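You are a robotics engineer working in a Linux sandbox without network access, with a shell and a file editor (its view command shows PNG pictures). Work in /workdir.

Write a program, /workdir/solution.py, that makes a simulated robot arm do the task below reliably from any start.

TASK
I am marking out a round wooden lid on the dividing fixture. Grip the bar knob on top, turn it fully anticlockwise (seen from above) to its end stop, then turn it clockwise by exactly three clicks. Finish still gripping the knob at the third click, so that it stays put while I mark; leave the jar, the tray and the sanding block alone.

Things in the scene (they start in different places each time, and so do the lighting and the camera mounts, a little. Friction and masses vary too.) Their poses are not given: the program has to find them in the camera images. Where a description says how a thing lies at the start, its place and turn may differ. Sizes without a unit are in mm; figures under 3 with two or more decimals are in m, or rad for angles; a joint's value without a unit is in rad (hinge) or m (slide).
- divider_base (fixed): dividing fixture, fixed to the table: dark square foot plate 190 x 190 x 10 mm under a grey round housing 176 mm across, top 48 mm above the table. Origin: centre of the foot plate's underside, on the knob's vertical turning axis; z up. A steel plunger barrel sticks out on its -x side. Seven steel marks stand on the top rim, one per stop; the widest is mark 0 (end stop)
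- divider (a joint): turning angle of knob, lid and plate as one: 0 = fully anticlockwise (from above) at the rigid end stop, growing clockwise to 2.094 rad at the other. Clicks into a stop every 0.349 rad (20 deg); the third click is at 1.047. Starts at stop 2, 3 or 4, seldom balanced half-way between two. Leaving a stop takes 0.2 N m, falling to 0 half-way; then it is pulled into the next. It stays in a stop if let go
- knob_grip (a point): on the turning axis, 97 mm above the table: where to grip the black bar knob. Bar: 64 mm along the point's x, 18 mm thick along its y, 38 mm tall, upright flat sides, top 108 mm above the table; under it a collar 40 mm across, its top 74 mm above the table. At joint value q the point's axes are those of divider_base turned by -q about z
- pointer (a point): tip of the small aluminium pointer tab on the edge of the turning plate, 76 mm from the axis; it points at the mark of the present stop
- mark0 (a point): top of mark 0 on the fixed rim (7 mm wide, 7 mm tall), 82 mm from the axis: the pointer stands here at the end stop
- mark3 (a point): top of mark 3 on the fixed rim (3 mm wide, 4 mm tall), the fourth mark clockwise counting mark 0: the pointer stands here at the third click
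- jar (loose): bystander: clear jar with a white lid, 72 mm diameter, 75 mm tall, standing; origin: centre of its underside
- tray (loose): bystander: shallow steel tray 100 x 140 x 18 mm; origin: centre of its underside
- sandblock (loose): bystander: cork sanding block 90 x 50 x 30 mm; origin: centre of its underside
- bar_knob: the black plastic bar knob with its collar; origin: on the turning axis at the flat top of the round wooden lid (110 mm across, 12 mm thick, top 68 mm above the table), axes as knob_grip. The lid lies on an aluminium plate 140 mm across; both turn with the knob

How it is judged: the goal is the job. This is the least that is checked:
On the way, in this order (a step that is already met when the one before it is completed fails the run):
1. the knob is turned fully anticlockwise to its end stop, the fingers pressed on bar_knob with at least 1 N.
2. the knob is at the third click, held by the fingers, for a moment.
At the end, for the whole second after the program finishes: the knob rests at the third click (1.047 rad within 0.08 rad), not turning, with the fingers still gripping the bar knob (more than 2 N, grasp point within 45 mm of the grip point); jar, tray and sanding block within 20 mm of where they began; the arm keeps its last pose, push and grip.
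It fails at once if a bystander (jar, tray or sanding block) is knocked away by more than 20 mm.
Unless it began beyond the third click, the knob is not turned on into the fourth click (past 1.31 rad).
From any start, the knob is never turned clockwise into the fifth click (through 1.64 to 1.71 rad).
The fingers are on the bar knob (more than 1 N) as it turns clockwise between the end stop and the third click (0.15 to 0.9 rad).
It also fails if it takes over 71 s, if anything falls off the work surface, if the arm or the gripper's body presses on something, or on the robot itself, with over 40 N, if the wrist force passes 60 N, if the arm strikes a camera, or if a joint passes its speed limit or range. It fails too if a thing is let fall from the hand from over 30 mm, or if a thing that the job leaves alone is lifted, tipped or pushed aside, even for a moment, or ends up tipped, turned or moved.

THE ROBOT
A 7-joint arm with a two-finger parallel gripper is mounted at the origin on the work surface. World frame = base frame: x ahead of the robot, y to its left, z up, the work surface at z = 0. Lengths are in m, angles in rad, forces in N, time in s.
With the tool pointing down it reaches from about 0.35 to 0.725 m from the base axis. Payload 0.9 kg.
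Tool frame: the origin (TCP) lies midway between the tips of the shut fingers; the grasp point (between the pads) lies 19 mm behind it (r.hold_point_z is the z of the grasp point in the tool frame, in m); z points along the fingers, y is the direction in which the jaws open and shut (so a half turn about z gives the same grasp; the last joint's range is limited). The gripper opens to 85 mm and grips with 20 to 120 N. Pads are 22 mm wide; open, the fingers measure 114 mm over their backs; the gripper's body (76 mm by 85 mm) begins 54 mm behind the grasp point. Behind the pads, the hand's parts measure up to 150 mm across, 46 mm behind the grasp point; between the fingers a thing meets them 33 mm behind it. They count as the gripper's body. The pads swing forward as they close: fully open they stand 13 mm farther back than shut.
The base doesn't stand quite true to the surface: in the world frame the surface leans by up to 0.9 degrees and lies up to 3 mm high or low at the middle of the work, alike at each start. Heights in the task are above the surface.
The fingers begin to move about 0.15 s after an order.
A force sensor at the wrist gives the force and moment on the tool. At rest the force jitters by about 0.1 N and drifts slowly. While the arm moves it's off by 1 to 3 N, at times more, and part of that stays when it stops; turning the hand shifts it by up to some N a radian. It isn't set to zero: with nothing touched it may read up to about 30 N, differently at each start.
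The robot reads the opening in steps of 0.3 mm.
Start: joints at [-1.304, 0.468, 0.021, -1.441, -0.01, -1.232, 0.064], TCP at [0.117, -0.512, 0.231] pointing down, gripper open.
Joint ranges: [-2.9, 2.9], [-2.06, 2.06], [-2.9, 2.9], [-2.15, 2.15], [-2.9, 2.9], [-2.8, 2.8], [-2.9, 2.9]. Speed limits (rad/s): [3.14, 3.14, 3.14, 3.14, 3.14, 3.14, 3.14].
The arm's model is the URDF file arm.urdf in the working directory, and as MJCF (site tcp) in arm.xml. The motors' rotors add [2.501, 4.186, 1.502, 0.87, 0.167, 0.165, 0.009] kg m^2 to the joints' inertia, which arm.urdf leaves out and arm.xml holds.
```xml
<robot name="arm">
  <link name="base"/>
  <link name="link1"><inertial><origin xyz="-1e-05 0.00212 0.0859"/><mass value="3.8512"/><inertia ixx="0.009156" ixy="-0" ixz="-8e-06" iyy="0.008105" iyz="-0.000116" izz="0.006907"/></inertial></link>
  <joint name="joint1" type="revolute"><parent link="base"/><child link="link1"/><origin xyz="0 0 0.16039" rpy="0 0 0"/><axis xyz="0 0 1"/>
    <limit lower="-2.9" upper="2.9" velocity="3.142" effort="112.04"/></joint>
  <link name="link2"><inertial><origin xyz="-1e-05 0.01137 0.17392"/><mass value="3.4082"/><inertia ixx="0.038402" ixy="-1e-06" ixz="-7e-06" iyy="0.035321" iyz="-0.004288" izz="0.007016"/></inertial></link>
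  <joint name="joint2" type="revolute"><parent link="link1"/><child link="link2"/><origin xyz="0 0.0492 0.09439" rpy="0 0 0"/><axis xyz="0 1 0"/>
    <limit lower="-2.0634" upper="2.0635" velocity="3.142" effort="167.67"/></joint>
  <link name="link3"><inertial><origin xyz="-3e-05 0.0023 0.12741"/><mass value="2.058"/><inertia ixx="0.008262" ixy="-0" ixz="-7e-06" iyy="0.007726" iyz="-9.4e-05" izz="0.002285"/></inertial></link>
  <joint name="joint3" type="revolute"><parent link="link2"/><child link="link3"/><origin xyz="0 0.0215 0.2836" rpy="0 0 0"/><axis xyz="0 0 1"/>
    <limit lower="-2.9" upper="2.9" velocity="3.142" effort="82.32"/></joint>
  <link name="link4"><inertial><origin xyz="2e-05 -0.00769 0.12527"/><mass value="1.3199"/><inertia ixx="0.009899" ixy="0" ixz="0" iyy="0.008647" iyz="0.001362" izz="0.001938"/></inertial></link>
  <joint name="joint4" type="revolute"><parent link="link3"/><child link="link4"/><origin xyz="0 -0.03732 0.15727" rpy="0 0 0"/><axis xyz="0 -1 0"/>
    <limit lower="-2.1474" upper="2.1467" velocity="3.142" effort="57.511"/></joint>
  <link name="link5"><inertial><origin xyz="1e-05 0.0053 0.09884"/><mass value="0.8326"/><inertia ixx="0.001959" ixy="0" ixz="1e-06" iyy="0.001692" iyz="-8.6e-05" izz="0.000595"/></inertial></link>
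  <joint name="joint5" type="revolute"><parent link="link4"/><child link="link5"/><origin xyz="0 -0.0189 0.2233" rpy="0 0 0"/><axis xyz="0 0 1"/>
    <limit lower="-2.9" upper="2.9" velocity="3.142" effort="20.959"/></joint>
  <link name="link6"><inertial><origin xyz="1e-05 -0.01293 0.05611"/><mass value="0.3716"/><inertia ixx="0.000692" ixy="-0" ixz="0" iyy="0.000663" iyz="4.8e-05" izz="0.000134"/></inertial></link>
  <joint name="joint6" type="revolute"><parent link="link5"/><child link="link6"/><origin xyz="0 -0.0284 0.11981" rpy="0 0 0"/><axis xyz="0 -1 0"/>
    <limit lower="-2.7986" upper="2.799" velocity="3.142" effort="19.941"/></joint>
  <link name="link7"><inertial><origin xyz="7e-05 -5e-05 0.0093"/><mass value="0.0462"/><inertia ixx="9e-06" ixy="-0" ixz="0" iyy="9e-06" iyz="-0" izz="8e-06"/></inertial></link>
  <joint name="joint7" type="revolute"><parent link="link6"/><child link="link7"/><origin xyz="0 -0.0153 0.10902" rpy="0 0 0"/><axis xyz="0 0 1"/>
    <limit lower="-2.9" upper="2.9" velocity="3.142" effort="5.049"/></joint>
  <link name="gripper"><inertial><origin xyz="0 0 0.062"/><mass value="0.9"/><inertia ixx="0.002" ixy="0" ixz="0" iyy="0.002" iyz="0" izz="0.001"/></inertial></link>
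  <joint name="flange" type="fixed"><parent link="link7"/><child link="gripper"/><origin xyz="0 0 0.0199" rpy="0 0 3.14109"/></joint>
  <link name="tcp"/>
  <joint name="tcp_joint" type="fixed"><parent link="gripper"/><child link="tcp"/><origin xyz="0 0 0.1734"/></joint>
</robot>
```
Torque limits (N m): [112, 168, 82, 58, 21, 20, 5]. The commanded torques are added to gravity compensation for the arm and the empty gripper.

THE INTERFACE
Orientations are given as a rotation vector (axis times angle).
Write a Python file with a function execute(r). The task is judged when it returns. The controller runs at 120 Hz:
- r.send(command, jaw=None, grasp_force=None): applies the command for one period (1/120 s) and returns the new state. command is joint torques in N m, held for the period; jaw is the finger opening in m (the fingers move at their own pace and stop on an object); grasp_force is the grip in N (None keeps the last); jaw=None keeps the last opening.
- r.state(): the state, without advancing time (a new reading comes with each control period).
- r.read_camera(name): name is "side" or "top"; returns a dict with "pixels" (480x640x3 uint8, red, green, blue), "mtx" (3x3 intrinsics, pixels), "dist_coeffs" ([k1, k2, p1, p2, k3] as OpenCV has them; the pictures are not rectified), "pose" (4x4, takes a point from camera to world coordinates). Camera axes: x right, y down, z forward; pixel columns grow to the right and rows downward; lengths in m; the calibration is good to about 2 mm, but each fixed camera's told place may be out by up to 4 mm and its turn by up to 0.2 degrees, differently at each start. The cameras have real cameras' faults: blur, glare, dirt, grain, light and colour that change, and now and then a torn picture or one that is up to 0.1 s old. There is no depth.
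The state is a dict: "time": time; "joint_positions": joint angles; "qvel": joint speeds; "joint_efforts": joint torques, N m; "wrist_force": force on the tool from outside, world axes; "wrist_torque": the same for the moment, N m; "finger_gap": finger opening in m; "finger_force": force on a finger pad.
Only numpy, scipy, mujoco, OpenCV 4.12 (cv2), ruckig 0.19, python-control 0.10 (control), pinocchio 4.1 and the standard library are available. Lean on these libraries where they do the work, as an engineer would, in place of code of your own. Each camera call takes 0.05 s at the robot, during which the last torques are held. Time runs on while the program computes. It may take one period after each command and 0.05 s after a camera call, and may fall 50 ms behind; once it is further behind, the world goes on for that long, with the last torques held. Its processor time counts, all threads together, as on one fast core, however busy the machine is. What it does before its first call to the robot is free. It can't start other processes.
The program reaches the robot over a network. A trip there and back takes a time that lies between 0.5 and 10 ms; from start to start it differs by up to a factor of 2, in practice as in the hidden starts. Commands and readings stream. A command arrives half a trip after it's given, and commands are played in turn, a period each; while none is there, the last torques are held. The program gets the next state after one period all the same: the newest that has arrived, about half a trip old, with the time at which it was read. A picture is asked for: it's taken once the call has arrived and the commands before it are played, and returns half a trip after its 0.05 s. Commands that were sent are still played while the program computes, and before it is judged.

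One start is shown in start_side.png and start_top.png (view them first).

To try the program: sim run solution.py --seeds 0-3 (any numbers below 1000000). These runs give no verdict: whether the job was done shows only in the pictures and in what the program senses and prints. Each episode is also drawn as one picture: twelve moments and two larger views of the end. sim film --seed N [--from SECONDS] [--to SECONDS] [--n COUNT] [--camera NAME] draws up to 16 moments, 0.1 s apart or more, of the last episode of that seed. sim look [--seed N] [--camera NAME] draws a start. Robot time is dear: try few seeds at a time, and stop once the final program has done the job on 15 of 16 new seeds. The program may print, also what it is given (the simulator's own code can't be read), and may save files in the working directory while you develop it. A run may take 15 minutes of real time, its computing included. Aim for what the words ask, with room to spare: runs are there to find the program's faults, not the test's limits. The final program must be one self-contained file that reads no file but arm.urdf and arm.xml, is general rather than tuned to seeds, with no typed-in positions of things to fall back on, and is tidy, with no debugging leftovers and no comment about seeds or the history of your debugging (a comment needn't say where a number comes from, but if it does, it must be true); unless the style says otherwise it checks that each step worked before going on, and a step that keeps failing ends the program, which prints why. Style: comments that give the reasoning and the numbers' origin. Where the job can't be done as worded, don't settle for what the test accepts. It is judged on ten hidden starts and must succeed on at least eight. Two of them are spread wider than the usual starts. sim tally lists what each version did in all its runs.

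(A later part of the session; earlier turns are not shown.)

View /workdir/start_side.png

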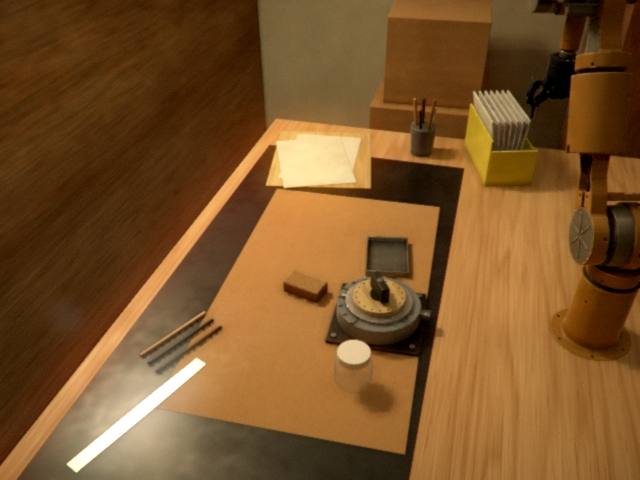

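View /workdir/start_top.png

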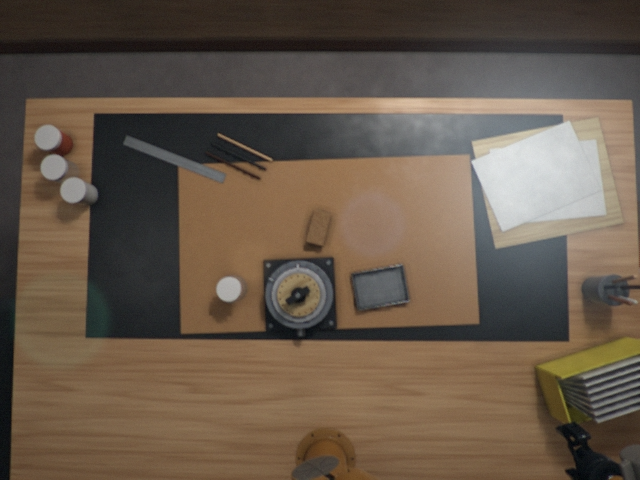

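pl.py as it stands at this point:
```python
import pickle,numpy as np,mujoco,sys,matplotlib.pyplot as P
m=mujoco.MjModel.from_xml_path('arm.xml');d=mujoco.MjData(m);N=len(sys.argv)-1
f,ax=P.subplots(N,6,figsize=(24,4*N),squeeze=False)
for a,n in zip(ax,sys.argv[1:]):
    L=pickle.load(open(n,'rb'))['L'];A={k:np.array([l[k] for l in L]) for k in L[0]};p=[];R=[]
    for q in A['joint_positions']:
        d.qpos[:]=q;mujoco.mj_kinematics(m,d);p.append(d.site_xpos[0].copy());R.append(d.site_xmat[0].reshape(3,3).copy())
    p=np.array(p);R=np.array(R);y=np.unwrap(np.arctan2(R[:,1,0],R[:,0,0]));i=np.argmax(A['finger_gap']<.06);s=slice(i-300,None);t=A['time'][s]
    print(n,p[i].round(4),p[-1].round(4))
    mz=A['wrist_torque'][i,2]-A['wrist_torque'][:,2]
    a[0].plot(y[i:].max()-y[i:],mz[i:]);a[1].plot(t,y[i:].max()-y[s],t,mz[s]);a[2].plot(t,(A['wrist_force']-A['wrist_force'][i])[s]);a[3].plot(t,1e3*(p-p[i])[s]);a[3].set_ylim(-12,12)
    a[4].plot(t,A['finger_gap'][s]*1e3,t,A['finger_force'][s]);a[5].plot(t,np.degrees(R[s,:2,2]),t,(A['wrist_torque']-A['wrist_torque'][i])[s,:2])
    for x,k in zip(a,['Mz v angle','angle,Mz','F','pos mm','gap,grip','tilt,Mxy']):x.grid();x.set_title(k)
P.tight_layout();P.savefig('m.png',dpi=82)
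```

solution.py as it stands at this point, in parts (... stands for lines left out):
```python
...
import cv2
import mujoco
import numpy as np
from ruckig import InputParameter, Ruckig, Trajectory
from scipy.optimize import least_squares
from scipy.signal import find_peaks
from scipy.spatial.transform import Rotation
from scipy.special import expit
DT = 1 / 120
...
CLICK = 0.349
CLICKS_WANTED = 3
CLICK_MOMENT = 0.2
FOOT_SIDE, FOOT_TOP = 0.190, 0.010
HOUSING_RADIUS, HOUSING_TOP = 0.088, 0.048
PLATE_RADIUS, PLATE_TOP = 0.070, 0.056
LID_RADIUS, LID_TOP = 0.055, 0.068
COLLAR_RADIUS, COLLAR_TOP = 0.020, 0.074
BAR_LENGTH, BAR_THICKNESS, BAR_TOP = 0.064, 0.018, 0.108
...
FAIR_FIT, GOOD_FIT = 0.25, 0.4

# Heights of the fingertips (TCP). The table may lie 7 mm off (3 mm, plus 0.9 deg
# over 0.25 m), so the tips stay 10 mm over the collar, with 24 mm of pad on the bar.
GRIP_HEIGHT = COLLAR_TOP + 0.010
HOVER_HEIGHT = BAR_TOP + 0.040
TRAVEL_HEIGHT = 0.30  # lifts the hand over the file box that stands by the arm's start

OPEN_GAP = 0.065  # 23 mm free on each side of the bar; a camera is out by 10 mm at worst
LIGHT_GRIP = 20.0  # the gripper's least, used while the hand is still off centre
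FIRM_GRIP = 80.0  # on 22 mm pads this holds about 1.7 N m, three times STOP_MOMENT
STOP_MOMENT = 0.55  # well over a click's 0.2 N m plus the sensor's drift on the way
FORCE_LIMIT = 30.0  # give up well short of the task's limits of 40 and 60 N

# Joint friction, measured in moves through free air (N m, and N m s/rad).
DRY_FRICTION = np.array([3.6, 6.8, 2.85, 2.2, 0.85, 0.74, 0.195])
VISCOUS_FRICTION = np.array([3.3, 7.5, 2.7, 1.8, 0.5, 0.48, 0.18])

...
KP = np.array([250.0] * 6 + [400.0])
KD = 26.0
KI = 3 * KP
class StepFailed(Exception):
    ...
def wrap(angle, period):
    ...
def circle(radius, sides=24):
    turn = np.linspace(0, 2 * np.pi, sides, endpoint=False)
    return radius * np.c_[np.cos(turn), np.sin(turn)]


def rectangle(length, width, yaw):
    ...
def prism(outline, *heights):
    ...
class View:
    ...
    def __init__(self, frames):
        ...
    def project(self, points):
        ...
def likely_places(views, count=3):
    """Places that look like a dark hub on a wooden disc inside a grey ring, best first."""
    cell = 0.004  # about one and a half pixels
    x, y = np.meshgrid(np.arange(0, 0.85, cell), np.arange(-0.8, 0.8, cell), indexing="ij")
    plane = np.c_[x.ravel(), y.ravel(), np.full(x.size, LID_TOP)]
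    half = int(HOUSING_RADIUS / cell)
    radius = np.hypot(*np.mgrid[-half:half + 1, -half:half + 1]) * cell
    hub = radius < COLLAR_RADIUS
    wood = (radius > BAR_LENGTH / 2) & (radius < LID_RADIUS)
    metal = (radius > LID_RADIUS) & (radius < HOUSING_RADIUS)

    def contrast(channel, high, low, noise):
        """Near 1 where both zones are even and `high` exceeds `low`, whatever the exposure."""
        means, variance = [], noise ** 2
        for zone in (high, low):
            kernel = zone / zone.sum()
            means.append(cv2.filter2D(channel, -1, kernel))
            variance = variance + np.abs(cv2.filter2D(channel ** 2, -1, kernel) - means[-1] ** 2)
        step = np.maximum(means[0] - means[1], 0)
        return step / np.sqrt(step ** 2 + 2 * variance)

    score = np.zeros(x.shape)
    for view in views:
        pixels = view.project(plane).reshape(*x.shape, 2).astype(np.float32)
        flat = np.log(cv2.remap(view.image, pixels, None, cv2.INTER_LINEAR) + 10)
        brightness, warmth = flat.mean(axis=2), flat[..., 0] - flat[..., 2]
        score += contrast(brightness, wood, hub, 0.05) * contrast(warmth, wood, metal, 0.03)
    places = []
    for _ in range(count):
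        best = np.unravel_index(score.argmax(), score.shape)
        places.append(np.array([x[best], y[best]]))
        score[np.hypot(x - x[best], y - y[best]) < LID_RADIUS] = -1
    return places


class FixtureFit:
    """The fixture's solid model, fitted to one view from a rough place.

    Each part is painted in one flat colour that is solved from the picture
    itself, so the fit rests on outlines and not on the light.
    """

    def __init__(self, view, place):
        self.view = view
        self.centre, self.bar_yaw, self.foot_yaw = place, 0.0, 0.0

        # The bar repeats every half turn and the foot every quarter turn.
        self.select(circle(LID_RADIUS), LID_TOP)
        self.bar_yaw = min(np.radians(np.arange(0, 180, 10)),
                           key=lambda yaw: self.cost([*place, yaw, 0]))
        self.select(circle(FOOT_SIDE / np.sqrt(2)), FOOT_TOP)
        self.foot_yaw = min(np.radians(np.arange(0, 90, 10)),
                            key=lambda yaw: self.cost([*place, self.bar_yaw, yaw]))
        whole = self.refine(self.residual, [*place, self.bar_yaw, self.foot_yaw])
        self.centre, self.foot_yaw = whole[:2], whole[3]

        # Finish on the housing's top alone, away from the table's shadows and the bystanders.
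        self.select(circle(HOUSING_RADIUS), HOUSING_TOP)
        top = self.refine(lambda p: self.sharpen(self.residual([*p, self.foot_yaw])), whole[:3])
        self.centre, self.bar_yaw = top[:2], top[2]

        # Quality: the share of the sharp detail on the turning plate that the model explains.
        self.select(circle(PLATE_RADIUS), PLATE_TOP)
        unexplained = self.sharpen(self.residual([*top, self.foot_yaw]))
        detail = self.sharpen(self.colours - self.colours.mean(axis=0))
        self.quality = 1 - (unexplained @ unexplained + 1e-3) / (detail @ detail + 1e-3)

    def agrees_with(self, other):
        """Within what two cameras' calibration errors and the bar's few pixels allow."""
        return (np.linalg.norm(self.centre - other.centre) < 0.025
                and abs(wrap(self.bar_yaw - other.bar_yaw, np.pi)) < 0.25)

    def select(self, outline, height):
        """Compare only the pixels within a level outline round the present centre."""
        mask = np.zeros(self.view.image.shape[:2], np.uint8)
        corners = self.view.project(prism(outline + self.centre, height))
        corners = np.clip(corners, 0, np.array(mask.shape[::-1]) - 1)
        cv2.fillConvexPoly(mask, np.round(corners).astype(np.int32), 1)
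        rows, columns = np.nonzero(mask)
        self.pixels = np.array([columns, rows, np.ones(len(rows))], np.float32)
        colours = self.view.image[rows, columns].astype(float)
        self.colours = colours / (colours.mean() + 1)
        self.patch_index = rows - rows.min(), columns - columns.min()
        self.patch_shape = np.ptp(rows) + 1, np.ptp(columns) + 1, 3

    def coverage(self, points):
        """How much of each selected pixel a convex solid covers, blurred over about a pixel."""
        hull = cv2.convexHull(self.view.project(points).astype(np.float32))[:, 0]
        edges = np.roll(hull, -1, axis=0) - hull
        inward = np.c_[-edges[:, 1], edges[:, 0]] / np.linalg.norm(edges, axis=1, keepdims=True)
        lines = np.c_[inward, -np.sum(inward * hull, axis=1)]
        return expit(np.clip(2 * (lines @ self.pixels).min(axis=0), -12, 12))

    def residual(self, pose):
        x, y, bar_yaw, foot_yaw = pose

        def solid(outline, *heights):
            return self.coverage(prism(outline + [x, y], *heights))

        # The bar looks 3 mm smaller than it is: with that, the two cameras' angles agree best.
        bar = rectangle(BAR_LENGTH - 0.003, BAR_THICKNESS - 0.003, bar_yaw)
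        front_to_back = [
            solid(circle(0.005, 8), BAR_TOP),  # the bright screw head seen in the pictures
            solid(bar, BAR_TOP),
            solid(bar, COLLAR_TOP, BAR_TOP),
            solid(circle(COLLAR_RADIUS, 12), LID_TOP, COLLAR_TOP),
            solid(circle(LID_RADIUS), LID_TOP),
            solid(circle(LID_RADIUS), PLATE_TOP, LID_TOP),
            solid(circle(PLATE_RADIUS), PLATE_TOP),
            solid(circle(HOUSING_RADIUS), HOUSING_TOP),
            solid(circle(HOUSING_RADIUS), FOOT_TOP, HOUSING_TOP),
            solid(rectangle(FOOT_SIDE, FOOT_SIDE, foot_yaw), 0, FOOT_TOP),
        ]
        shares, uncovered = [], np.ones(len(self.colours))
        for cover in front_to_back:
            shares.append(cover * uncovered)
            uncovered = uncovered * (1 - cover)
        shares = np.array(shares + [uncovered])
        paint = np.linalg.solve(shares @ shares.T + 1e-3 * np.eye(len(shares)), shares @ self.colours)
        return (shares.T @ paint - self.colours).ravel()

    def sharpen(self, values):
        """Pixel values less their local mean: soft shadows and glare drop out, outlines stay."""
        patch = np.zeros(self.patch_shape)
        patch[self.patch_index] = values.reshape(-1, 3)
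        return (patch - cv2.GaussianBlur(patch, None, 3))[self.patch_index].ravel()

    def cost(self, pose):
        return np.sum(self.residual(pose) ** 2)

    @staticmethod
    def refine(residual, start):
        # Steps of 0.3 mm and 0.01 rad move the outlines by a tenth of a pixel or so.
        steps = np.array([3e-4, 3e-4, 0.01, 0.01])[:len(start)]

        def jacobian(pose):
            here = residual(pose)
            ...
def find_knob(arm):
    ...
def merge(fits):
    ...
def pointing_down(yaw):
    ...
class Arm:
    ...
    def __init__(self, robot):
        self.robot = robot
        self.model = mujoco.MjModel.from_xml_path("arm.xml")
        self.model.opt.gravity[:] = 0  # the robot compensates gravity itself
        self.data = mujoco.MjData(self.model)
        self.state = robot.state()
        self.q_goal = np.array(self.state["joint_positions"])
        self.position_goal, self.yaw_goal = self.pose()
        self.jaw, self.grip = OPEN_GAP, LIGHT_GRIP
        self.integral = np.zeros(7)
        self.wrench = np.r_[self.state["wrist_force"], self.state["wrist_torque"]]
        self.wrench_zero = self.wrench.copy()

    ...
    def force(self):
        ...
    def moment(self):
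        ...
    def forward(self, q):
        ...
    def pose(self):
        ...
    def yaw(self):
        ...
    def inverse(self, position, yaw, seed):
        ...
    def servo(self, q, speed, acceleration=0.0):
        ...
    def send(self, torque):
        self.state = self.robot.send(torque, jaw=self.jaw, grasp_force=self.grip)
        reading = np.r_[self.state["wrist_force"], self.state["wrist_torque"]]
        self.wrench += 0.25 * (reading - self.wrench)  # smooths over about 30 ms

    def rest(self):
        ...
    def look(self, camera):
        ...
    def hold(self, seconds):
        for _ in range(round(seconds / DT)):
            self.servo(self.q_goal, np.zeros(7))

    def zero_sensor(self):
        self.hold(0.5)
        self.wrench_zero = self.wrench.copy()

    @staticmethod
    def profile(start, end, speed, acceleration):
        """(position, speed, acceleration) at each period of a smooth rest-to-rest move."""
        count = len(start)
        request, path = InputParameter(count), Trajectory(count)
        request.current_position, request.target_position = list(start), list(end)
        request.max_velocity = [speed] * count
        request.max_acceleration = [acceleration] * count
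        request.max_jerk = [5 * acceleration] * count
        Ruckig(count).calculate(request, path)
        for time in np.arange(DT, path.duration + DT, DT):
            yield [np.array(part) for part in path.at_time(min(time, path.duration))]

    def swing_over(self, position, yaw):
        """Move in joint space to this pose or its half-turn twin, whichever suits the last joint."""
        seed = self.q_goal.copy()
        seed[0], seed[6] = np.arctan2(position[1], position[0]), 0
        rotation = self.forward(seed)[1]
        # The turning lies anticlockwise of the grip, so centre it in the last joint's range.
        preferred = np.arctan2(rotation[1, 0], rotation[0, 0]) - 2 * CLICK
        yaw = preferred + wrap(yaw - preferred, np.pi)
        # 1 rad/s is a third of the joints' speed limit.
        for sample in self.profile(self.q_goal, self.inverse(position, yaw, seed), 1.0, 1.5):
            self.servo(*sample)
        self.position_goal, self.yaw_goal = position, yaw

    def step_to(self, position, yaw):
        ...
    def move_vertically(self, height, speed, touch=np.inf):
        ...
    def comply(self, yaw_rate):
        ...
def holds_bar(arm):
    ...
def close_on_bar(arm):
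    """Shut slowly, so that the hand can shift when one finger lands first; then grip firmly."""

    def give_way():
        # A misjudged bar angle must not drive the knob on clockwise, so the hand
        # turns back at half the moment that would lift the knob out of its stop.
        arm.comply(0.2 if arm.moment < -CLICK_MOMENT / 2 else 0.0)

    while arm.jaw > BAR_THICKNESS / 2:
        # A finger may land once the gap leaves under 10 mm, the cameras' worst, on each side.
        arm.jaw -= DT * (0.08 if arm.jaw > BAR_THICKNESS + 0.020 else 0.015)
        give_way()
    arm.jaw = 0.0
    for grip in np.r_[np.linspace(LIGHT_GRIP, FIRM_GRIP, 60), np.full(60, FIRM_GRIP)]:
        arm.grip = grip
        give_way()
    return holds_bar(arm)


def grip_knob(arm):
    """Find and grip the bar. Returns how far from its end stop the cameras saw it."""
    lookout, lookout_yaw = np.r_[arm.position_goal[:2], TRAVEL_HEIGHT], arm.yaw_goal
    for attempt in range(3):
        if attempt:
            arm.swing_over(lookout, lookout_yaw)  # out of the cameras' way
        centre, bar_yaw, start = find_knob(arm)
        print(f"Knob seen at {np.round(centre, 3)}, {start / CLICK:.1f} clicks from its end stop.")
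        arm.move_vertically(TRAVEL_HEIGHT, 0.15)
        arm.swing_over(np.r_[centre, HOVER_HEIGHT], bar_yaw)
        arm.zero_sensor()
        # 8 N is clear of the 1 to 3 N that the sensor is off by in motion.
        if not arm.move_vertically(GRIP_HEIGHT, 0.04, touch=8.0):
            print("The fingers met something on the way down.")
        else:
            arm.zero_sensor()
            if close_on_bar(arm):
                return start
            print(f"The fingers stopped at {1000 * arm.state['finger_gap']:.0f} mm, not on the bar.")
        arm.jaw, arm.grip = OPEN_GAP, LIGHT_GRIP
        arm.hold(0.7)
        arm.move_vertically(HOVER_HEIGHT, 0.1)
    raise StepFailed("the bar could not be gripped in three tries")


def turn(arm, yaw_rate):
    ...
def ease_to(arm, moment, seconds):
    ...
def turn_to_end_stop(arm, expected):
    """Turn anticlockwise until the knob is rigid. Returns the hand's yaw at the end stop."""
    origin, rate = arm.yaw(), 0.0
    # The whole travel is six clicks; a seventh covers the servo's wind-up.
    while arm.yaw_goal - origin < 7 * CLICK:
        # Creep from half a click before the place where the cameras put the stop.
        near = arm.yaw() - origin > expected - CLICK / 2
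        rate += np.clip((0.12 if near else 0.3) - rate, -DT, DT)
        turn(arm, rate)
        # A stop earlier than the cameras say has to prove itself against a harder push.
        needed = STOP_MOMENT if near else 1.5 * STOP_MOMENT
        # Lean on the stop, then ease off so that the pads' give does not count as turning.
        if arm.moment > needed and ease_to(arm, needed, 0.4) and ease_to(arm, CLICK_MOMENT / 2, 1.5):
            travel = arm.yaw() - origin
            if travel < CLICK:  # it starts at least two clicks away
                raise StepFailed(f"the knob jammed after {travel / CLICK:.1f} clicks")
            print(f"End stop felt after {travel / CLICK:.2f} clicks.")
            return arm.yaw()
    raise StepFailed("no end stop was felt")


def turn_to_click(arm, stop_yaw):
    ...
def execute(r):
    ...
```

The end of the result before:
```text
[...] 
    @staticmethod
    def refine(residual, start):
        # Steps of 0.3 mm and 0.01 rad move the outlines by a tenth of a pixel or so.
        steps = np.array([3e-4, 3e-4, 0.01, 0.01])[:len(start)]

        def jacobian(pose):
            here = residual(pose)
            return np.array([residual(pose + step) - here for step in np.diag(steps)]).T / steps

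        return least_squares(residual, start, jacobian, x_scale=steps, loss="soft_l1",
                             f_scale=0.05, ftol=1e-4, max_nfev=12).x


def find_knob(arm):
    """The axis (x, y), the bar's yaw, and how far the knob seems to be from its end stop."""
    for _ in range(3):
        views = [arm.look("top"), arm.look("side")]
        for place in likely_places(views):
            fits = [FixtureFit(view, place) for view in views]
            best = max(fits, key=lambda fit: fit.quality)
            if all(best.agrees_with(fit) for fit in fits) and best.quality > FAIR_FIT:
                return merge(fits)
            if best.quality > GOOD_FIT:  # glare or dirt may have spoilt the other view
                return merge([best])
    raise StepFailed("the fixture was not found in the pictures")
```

```bash
cd /workdir; sed -i "s/a camera is out by 10 mm at worst/a camera may be out by some 10 mm/; s/the cameras' worst, on each side/the cameras' error, on each side/; s/this holds about 1.7 N m/this should hold 1.7 N m/; s/turn = np.linspace(0, 2/angles = np.linspace(0, 2/; s/np.cos(turn), np.sin(turn)/np.cos(angles), np.sin(angles)/" solution.py; sim run solution.py --seeds 100-107 | tee f1.log
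```

```text
seed 100: ran (27.87 s, 0.42 s of it while the program computed)
  peaks (forces smoothed over 0.04 s; joint_speed as a share of its limit): {'wrist_N': 7.86, 'joint_speed': 0.31}
  printed:
    Knob seen at [0.589 0.029], 4.1 clicks from its end stop.
    End stop felt after 4.01 clicks.
    Done: 3 clicks felt, knob held 1.048 rad from the end stop.
seed 101: stopped at 71.00 s: out of time (71.0 s, 0.45 s of it while the program computed)
  peaks (forces smoothed over 0.04 s; joint_speed as a share of its limit): {'wrist_N': 3.68, 'joint_speed': 0.32}
  printed:
    Knob seen at [ 0.57  -0.038], 2.0 clicks from its end stop.
seed 102: ran (25.72 s, 0.44 s of it while the program computed)
  peaks (forces smoothed over 0.04 s; joint_speed as a share of its limit): {'wrist_N': 5.11, 'joint_speed': 0.32}
  printed:
    Knob seen at [ 0.531 -0.08 ], 3.0 clicks from its end stop.
    End stop felt after 2.98 clicks.
    Done: 3 clicks felt, knob held 1.045 rad from the end stop.
seed 103: ran (26.97 s, 0.47 s of it while the program computed)
  peaks (forces smoothed over 0.04 s; joint_speed as a share of its limit): {'wrist_N': 6.92, 'joint_speed': 0.31}
  printed:
    Knob seen at [ 0.583 -0.135], 4.0 clicks from its end stop.
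    End stop felt after 3.99 clicks.
    Done: 3 clicks felt, knob held 1.049 rad from the end stop.
seed 104: ran (25.87 s, 0.43 s of it while the program computed)
  peaks (forces smoothed over 0.04 s; joint_speed as a share of its limit): {'wrist_N': 6.12, 'joint_speed': 0.32}
  printed:
    Knob seen at [ 0.624 -0.052], 2.9 clicks from its end stop.
    End stop felt after 2.98 clicks.
    Done: 3 clicks felt, knob held 1.048 rad from the end stop.
seed 105: ran (26.37 s, 0.5 s of it while the program computed)
  peaks (forces smoothed over 0.04 s; joint_speed as a share of its limit): {'wrist_N': 4.61, 'joint_speed': 0.32}
  printed:
    Knob seen at [0.498 0.213], 3.0 clicks from its end stop.
    End stop felt after 3.00 clicks.
    Done: 3 clicks felt, knob held 1.047 rad from the end stop.
seed 106: ran (27.22 s, 0.54 s of it while the program computed)
  peaks (forces smoothed over 0.04 s; joint_speed as a share of its limit): {'wrist_N': 5.1, 'joint_speed': 0.31}
  printed:
    Knob seen at [ 0.492 -0.099], 4.0 clicks from its end stop.
    End stop felt after 4.01 clicks.
    Done: 3 clicks felt, knob held 1.049 rad from the end stop.
seed 107: ran (25.9 s, 0.51 s of it while the program computed)
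  peaks (forces smoothed over 0.04 s; joint_speed as a share of its limit): {'wrist_N': 5.26, 'joint_speed': 0.32}
  printed:
    Knob seen at [ 0.569 -0.074], 3.0 clicks from its end stop.
    End stop felt after 3.00 clicks.
    Done: 3 clicks felt, knob held 1.049 rad from the end stop.
seed 100 drawn, picture: /workdir/pics/film_23_100.png
seed 101 drawn, picture: /workdir/pics/film_23_101.png
seed 102 drawn, picture: /workdir/pics/film_23_102.png
seed 103 drawn, picture: /workdir/pics/film_23_103.png
seed 104 drawn, picture: /workdir/pics/film_23_104.png
seed 105 drawn, picture: /workdir/pics/film_23_105.png
seed 106 drawn, picture: /workdir/pics/film_23_106.png
seed 107 drawn, picture: /workdir/pics/film_23_107.png
8 run
```

```bash
cd /workdir; cat solution.py logwrap.txt | sed "s/L.append(dict(x,tau=t));return x/L.append(dict(x,tau=t));assert x['time']<26;return x/" > dev.py; sim run dev.py --seeds 101 | tee run.log; python pl.py $(grep -o 'data/r_[0-9]*.pkl' run.log)
```

View /workdir/m.png

```text
seed 101: stopped at 26.00 s: the program stopped with an error, or used up its computing time (26.0 s, 0.45 s of it while the program computed)
  peaks (forces smoothed over 0.04 s; joint_speed as a share of its limit): {'wrist_N': 3.68, 'joint_speed': 0.32}
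  printed:
    Traceback (most recent call last):
      File "/workdir/dev.py", line 561, in execute
        try: _execute(P())
             ~~~~~~~~^^^^^
      File "/workdir/dev.py", line 545, in execute
        stop_yaw = turn_to_end_stop(arm, start)
      File "/workdir/dev.py", line 512, in turn_to_end_stop
        if arm.moment > needed and ease_to(arm, needed, 0.4) and ease_to(arm, CLICK_MOMENT / 2, 1.5):
                                   ~~~~~~~^^^^^^^^^^^^^^^^^^
      File "/workdir/dev.py", line 494, in ease_to
        turn(arm, np.clip(0.8 * (moment - arm.moment), -0.2, 0.2))
        ~~~~^^^^^^^^^^^^^^^^^^^^^^^^^^^^^^^^^^^^^^^^^^^^^^^^^^^^^^
      File "/workdir/dev.py", line 485, in turn
        arm.comply(yaw_rate)
        ~~~~~~~~~~^^^^^^^^^^
      File "/workdir/dev.py", line 429, in comply
        self.step_to(self.position_goal + speed * DT * self.force / size, self.yaw_goal + yaw_rate * DT)
        ~~~~~~~~~~~~^^^^^^^^^^^^^^^^^^^^^^^^^^^^^^^^^^^^^^^^^^^^^^^^^^^^^^^^^^^^^^^^^^^^^^^^^^^^^^^^^^^^
      File "/workdir/dev.py", line 411, in step_to
        self.servo(q, (q - self.q_goal) / DT)
        ~~~~~~~~~~^^^^^^^^^^^^^^^^^^^^^^^^^^^
      File "/workdir/dev.py", line 356, in servo
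        self.send(self.data.qfrc_inverse + friction + self.integral)
        ~~~~~~~~~^^^^^^^^^^^^^^^^^^^^^^^^^^^^^^^^^^^^^^^^^^^^^^^^^^^
      File "/workdir/dev.py", line 361, in send
        self.state = self.robot.send(torque, jaw=self.jaw, grasp_force=self.grip)
                     ~~~~~~~~~~~~~~~^^^^^^^^^^^^^^^^^^^^^^^^^^^^^^^^^^^^^^^^^^^^^
      File "/workdir/dev.py", line 558, in send
        x=r.send(t,jaw=jaw,grasp_force=grasp_force);L.append(dict(x,tau=t));assert x['time']<26;return x
                                                                                   ^^^^^^^^^^^^
    AssertionError
    Knob seen at [ 0.57  -0.038], 2.0 clicks from its end stop.
    data/r_488928.pkl
seed 101 drawn, picture: /workdir/pics/film_24_101.png
1 run
data/r_488928.pkl [ 0.5699 -0.0381  0.0838] [ 0.5699 -0.0379  0.0841]
```

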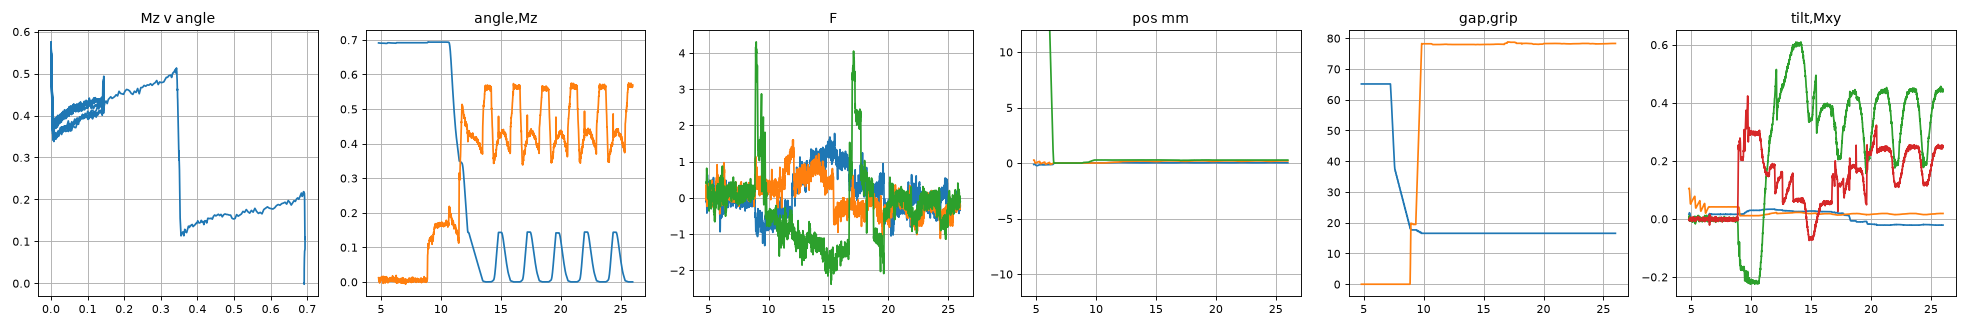

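```bash
cd /workdir; python - <<'E'
s=open('solution.py').read()
def rep(a,b):
    global s
    assert s.count(a)==1,a
    s=s.replace(a,b)
rep("""        self.wrench = np.r_[self.state["wrist_force"], self.state["wrist_torque"]]
        self.wrench_zero = self.wrench.copy()
""","""        self.wrench = self.raw_wrench()
        self.wrench_zero = self.wrench.copy()
        self.wrench_shift = np.zeros((3, 6))  # the reading in free air, as a quadratic in yaw

    def raw_wrench(self):
        return np.r_[self.state["wrist_force"], self.state["wrist_torque"]]
""")
rep("""        reading = np.r_[self.state["wrist_force"], self.state["wrist_torque"]]
""","""        reading = self.raw_wrench() - np.polyval(self.wrench_shift, self.yaw())
""")
rep("""    @staticmethod
    def profile(""","""    def set_sensor_shift(self, shift):
        \"\"\"Use another free-air model; call this only with nothing touched.\"\"\"
        self.wrench_shift = shift
        self.wrench = self.raw_wrench() - np.polyval(shift, self.yaw())
        self.wrench_zero = self.wrench.copy()

    def rehearse_turn(self, sweep):
        \"\"\"Turn the empty hand to both ends of `sweep` and back, to learn the sensor's shift.

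        The shift differs from start to start, and can pass a click's moment within one click.
        \"\"\"
        home, yaws, readings = self.yaw_goal, [], []
        for offset in (*sweep, 0.0):
            for yaw, _, _ in self.profile([self.yaw_goal], [home + offset], 0.9, 2.0):
                self.step_to(self.position_goal, yaw[0])
                yaws.append(self.yaw())
                readings.append(self.raw_wrench())
        self.set_sensor_shift(np.polyfit(yaws, readings, 2))

    @staticmethod
    def profile(""")
rep("""    def swing_over(self, position, yaw):
        \"\"\"Move in joint space to this pose or its half-turn twin, whichever suits the last joint.\"\"\"
""","""    def swing_over(self, position, yaw, sweep=(0.0, 0.0)):
        \"\"\"Move in joint space to this pose or its half-turn twin, whichever suits the last joint.\"\"\"
        self.set_sensor_shift(np.zeros((3, 6)))  # a rehearsal holds only where it was made
""")
rep("# The turning lies anticlockwise of the grip, so centre it in the last joint's range.","# Keep the turning to come, `sweep` from this yaw, near the middle of the joint's range.")
rep("rotation[0, 0]) - 2 * CLICK","rotation[0, 0]) - np.mean(sweep)")
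rep("""        arm.swing_over(np.r_[centre, HOVER_HEIGHT], bar_yaw)
""","""        # The hand's turn from the grip to the wanted click and to the end stop, and half a click more.
        sweep = min(0, start - CLICKS_WANTED * CLICK) - CLICK / 2, start + CLICK / 2
        arm.swing_over(np.r_[centre, HOVER_HEIGHT], bar_yaw, sweep)
        arm.rehearse_turn(sweep)
""")
rep("origin, rate = arm.yaw(), 0.0","origin, rate, false_stops = arm.yaw(), 0.0, 0")
rep("while arm.yaw_goal - origin < 7 * CLICK:","while arm.yaw_goal - origin < 7 * CLICK and false_stops < 4:")
rep("""        # Lean on the stop, then""","""        if arm.moment < needed:
            continue
        # Lean on the stop, then""")
rep("if arm.moment > needed and ease_to","if ease_to")
rep("""            return arm.yaw()
    raise StepFailed("no end stop was felt")""","""            return arm.yaw()
        false_stops += 1
    raise StepFailed("no firm end stop was felt")""")
rep("plus the sensor's drift on the way","plus what is left of the sensor's error")
open('solution.py','w').write(s)
E
cat solution.py logwrap.txt > dev.py; (sim run dev.py --seeds 101; sim run dev.py --seeds 1) | tee run.log; python pl.py $(grep -o 'data/r_[0-9]*.pkl' run.log)
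python - <<'E'
import re,pickle,numpy as np,matplotlib.pyplot as P
f,a=P.subplots(2,2,figsize=(12,7))
for k,n in enumerate(re.findall(r'data/r_\d+.pkl',open('run.log').read())):
    L=[l for l in pickle.load(open(n,'rb'))['L'] if l['time']>5];q=[l['joint_positions'][6] for l in L]
    a[k,0].plot(q,[-l['wrist_torque'][2] for l in L]);a[k,1].plot(q,[l['wrist_force'] for l in L])
P.savefig('m2.png',dpi=80)
E
```

View /workdir/m2.png

```text
seed 101: ran (29.88 s, 0.53 s of it while the program computed)
  peaks (forces smoothed over 0.04 s; joint_speed as a share of its limit): {'wrist_N': 4.11, 'joint_speed': 0.32}
  printed:
    Knob seen at [ 0.57  -0.038], 2.0 clicks from its end stop.
    End stop felt after 1.99 clicks.
    Done: 3 clicks felt, knob held 1.047 rad from the end stop.
    data/r_488928.pkl
seed 101 drawn, picture: /workdir/pics/film_25_101.png
1 run
seed 1: ran (30.92 s, 0.66 s of it while the program computed)
  peaks (forces smoothed over 0.04 s; joint_speed as a share of its limit): {'wrist_N': 6.09, 'joint_speed': 0.32}
  printed:
    Knob seen at [0.544 0.15 ], 2.5 clicks from its end stop.
    End stop felt after 2.51 clicks.
    Done: 3 clicks felt, knob held 1.047 rad from the end stop.
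    data/r_474272.pkl
seed 1 drawn, picture: /workdir/pics/film_26_1.png
1 run
data/r_488928.pkl [ 0.5699 -0.0382  0.0838] [ 0.5698 -0.0382  0.0841]
data/r_474272.pkl [0.5446 0.15   0.0838] [0.5434 0.1465 0.0843]
```

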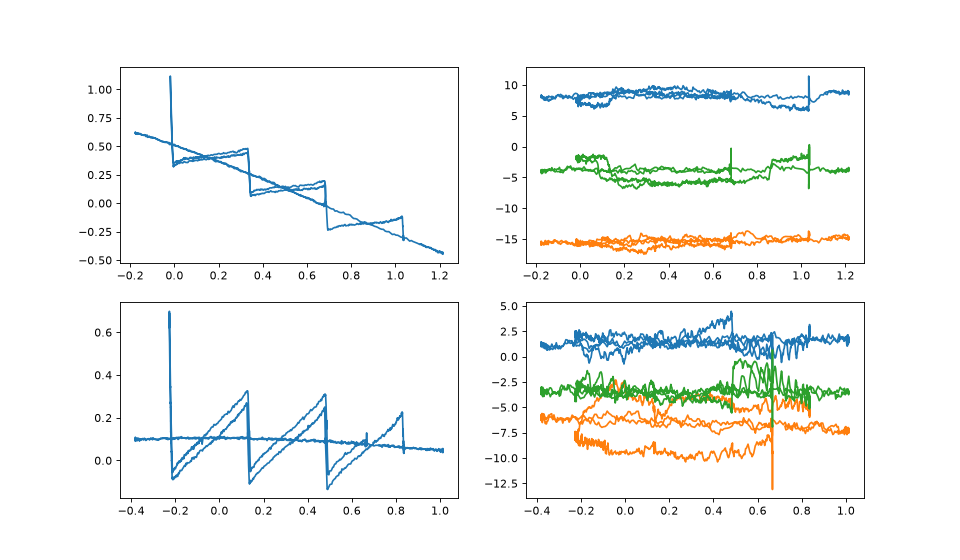

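```bash
cd /workdir; sim run solution.py --seeds 200-207 | tee f2.log
```

```text
seed 200: ran (31.83 s, 0.7 s of it while the program computed)
  peaks (forces smoothed over 0.04 s; joint_speed as a share of its limit): {'wrist_N': 7.1, 'joint_speed': 0.31}
  printed:
    Knob seen at [0.519 0.116], 3.0 clicks from its end stop.
    End stop felt after 3.01 clicks.
    Done: 3 clicks felt, knob held 1.047 rad from the end stop.
seed 201: ran (31.28 s, 0.69 s of it while the program computed)
  peaks (forces smoothed over 0.04 s; joint_speed as a share of its limit): {'wrist_N': 5.23, 'joint_speed': 0.32}
  printed:
    Knob seen at [0.541 0.023], 3.0 clicks from its end stop.
    End stop felt after 2.99 clicks.
    Done: 3 clicks felt, knob held 1.048 rad from the end stop.
seed 202: ran (29.99 s, 0.79 s of it while the program computed)
  peaks (forces smoothed over 0.04 s; joint_speed as a share of its limit): {'wrist_N': 5.37, 'joint_speed': 0.32}
  printed:
    Knob seen at [ 0.563 -0.109], 1.9 clicks from its end stop.
    End stop felt after 1.97 clicks.
    Done: 3 clicks felt, knob held 1.047 rad from the end stop.
seed 203: ran (30.47 s, 0.72 s of it while the program computed)
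  peaks (forces smoothed over 0.04 s; joint_speed as a share of its limit): {'wrist_N': 5.56, 'joint_speed': 0.32}
  printed:
    Knob seen at [ 0.547 -0.124], 2.5 clicks from its end stop.
    End stop felt after 2.50 clicks.
    Done: 3 clicks felt, knob held 1.047 rad from the end stop.
seed 204: ran (30.17 s, 0.53 s of it while the program computed)
  peaks (forces smoothed over 0.04 s; joint_speed as a share of its limit): {'wrist_N': 4.42, 'joint_speed': 0.32}
  printed:
    Knob seen at [0.468 0.093], 2.0 clicks from its end stop.
    End stop felt after 2.01 clicks.
    Done: 3 clicks felt, knob held 1.047 rad from the end stop.
seed 205: ran (30.77 s, 0.52 s of it while the program computed)
  peaks (forces smoothed over 0.04 s; joint_speed as a share of its limit): {'wrist_N': 5.12, 'joint_speed': 0.32}
  printed:
    Knob seen at [ 0.591 -0.138], 3.0 clicks from its end stop.
    End stop felt after 3.00 clicks.
    Done: 3 clicks felt, knob held 1.047 rad from the end stop.
seed 206: ran (32.88 s, 0.43 s of it while the program computed)
  peaks (forces smoothed over 0.04 s; joint_speed as a share of its limit): {'wrist_N': 6.78, 'joint_speed': 0.31}
  printed:
    Knob seen at [ 0.51  -0.021], 3.8 clicks from its end stop.
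    End stop felt after 3.94 clicks.
    Done: 3 clicks felt, knob held 1.049 rad from the end stop.
seed 207: ran (33.21 s, 0.49 s of it while the program computed)
  peaks (forces smoothed over 0.04 s; joint_speed as a share of its limit): {'wrist_N': 6.43, 'joint_speed': 0.31}
  printed:
    Knob seen at [ 0.537 -0.014], 3.9 clicks from its end stop.
    End stop felt after 3.97 clicks.
    Done: 3 clicks felt, knob held 1.049 rad from the end stop.
seed 200 drawn, picture: /workdir/pics/film_34_200.png
seed 201 drawn, picture: /workdir/pics/film_34_201.png
seed 202 drawn, picture: /workdir/pics/film_34_202.png
seed 203 drawn, picture: /workdir/pics/film_34_203.png
seed 204 drawn, picture: /workdir/pics/film_34_204.png
seed 205 drawn, picture: /workdir/pics/film_34_205.png
seed 206 drawn, picture: /workdir/pics/film_34_206.png
seed 207 drawn, picture: /workdir/pics/film_34_207.png
8 run
```

```bash
cd /workdir; sim run solution.py --seeds 208-215 | tee f3.log | grep -v drawn; sim tally; python - <<'E'
import re,cv2,numpy as np
T=[]
for n in re.findall(r'/workdir/pics/\S+png',open('f2.log').read()+open('f3.log').read()):
    im=cv2.imread(n);T.append(cv2.resize(np.hstack([im[50:215,70:230],im[500:665,970:1130]]),None,fx=1.5,fy=1.5,interpolation=cv2.INTER_CUBIC))
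cv2.imwrite('m.png',np.vstack([np.hstack(T[i*4:i*4+4]) for i in range(4)]))
E
```

View /workdir/m.png

```text
seed 208: ran (32.97 s, 0.43 s of it while the program computed)
  peaks (forces smoothed over 0.04 s; joint_speed as a share of its limit): {'wrist_N': 4.75, 'joint_speed': 0.32}
  printed:
    Knob seen at [0.605 0.057], 3.9 clicks from its end stop.
    End stop felt after 3.98 clicks.
    Done: 3 clicks felt, knob held 1.048 rad from the end stop.
seed 209: ran (29.82 s, 0.45 s of it while the program computed)
  peaks (forces smoothed over 0.04 s; joint_speed as a share of its limit): {'wrist_N': 4.14, 'joint_speed': 0.31}
  printed:
    Knob seen at [ 0.529 -0.065], 2.0 clicks from its end stop.
    End stop felt after 1.99 clicks.
    Done: 3 clicks felt, knob held 1.047 rad from the end stop.
seed 210: ran (29.96 s, 0.43 s of it while the program computed)
  peaks (forces smoothed over 0.04 s; joint_speed as a share of its limit): {'wrist_N': 6.07, 'joint_speed': 0.32}
  printed:
    Knob seen at [0.576 0.055], 2.0 clicks from its end stop.
    End stop felt after 2.00 clicks.
    Done: 3 clicks felt, knob held 1.048 rad from the end stop.
seed 211: ran (30.79 s, 0.52 s of it while the program computed)
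  peaks (forces smoothed over 0.04 s; joint_speed as a share of its limit): {'wrist_N': 6.35, 'joint_speed': 0.32}
  printed:
    Knob seen at [ 0.535 -0.092], 3.0 clicks from its end stop.
    End stop felt after 3.00 clicks.
    Done: 3 clicks felt, knob held 1.048 rad from the end stop.
seed 212: ran (29.72 s, 0.53 s of it while the program computed)
  peaks (forces smoothed over 0.04 s; joint_speed as a share of its limit): {'wrist_N': 5.67, 'joint_speed': 0.32}
  printed:
    Knob seen at [ 0.551 -0.109], 1.9 clicks from its end stop.
    End stop felt after 1.99 clicks.
    Done: 3 clicks felt, knob held 1.047 rad from the end stop.
seed 213: ran (31.3 s, 0.55 s of it while the program computed)
  peaks (forces smoothed over 0.04 s; joint_speed as a share of its limit): {'wrist_N': 6.8, 'joint_speed': 0.32}
  printed:
    Knob seen at [0.491 0.122], 3.0 clicks from its end stop.
    End stop felt after 3.01 clicks.
    Done: 3 clicks felt, knob held 1.048 rad from the end stop.
seed 214: ran (31.03 s, 0.53 s of it while the program computed)
  peaks (forces smoothed over 0.04 s; joint_speed as a share of its limit): {'wrist_N': 4.66, 'joint_speed': 0.32}
  printed:
    Knob seen at [ 0.512 -0.023], 3.0 clicks from its end stop.
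    End stop felt after 2.99 clicks.
    Done: 3 clicks felt, knob held 1.047 rad from the end stop.
seed 215: ran (30.75 s, 0.45 s of it while the program computed)
  peaks (forces smoothed over 0.04 s; joint_speed as a share of its limit): {'wrist_N': 6.18, 'joint_speed': 0.32}
  printed:
    Knob seen at [ 0.513 -0.13 ], 3.0 clicks from its end stop.
    End stop felt after 2.99 clicks.
    Done: 3 clicks felt, knob held 1.048 rad from the end stop.
8 run
version 1, grab.py: 8 runs, on seeds 0-7; peak wrist force 0 N, highest fall 0 mm, largest shift of a thing to be left alone 0 mm
version 2, ident.py: 1 runs, on seeds 0; peak wrist force 1 N, highest fall 0 mm, largest shift of a thing to be left alone 0 mm
version 3, dev.py: 2 runs, on seeds 0-1; peak wrist force 6 N, highest fall 0 mm, largest shift of a thing to be left alone 0 mm
version 4, dev.py: 3 runs, on seeds 3,9,11; peak wrist force 6 N, highest fall 0 mm, largest shift of a thing to be left alone 0 mm
version 5, dev.py: 1 runs, on seeds 0; peak wrist force 18 N, highest fall 0 mm, largest shift of a thing to be left alone 0 mm
version 6, solution.py: 8 runs, on seeds 100-107; peak wrist force 8 N, highest fall 0 mm, largest shift of a thing to be left alone 0 mm
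version 7, dev.py: 1 runs, on seeds 101; peak wrist force 4 N, highest fall 0 mm, largest shift of a thing to be left alone 0 mm
version 8, dev.py: 2 runs, on seeds 1,101; peak wrist force 6 N, highest fall 0 mm, largest shift of a thing to be left alone 0 mm
version 9, solution.py as it stands: 16 runs, on seeds 200-215; peak wrist force 7 N, highest fall 0 mm, largest shift of a thing to be left alone 0 mm
```

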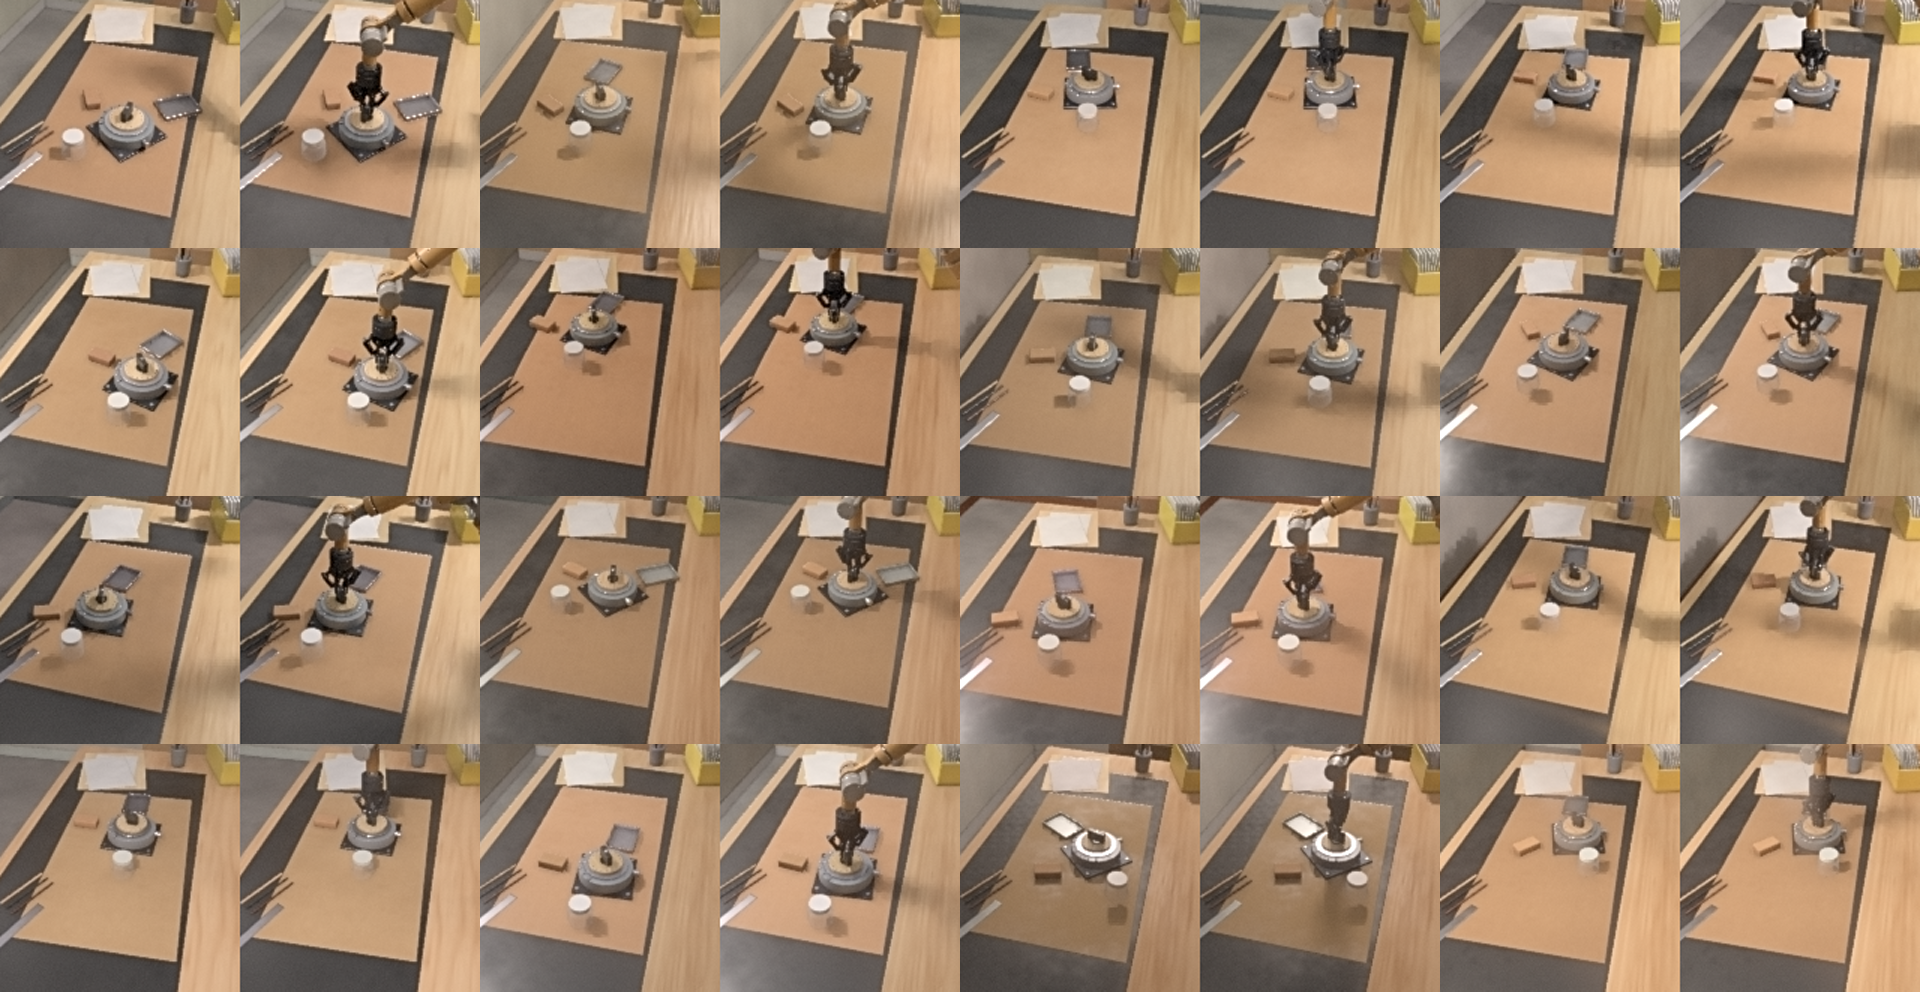

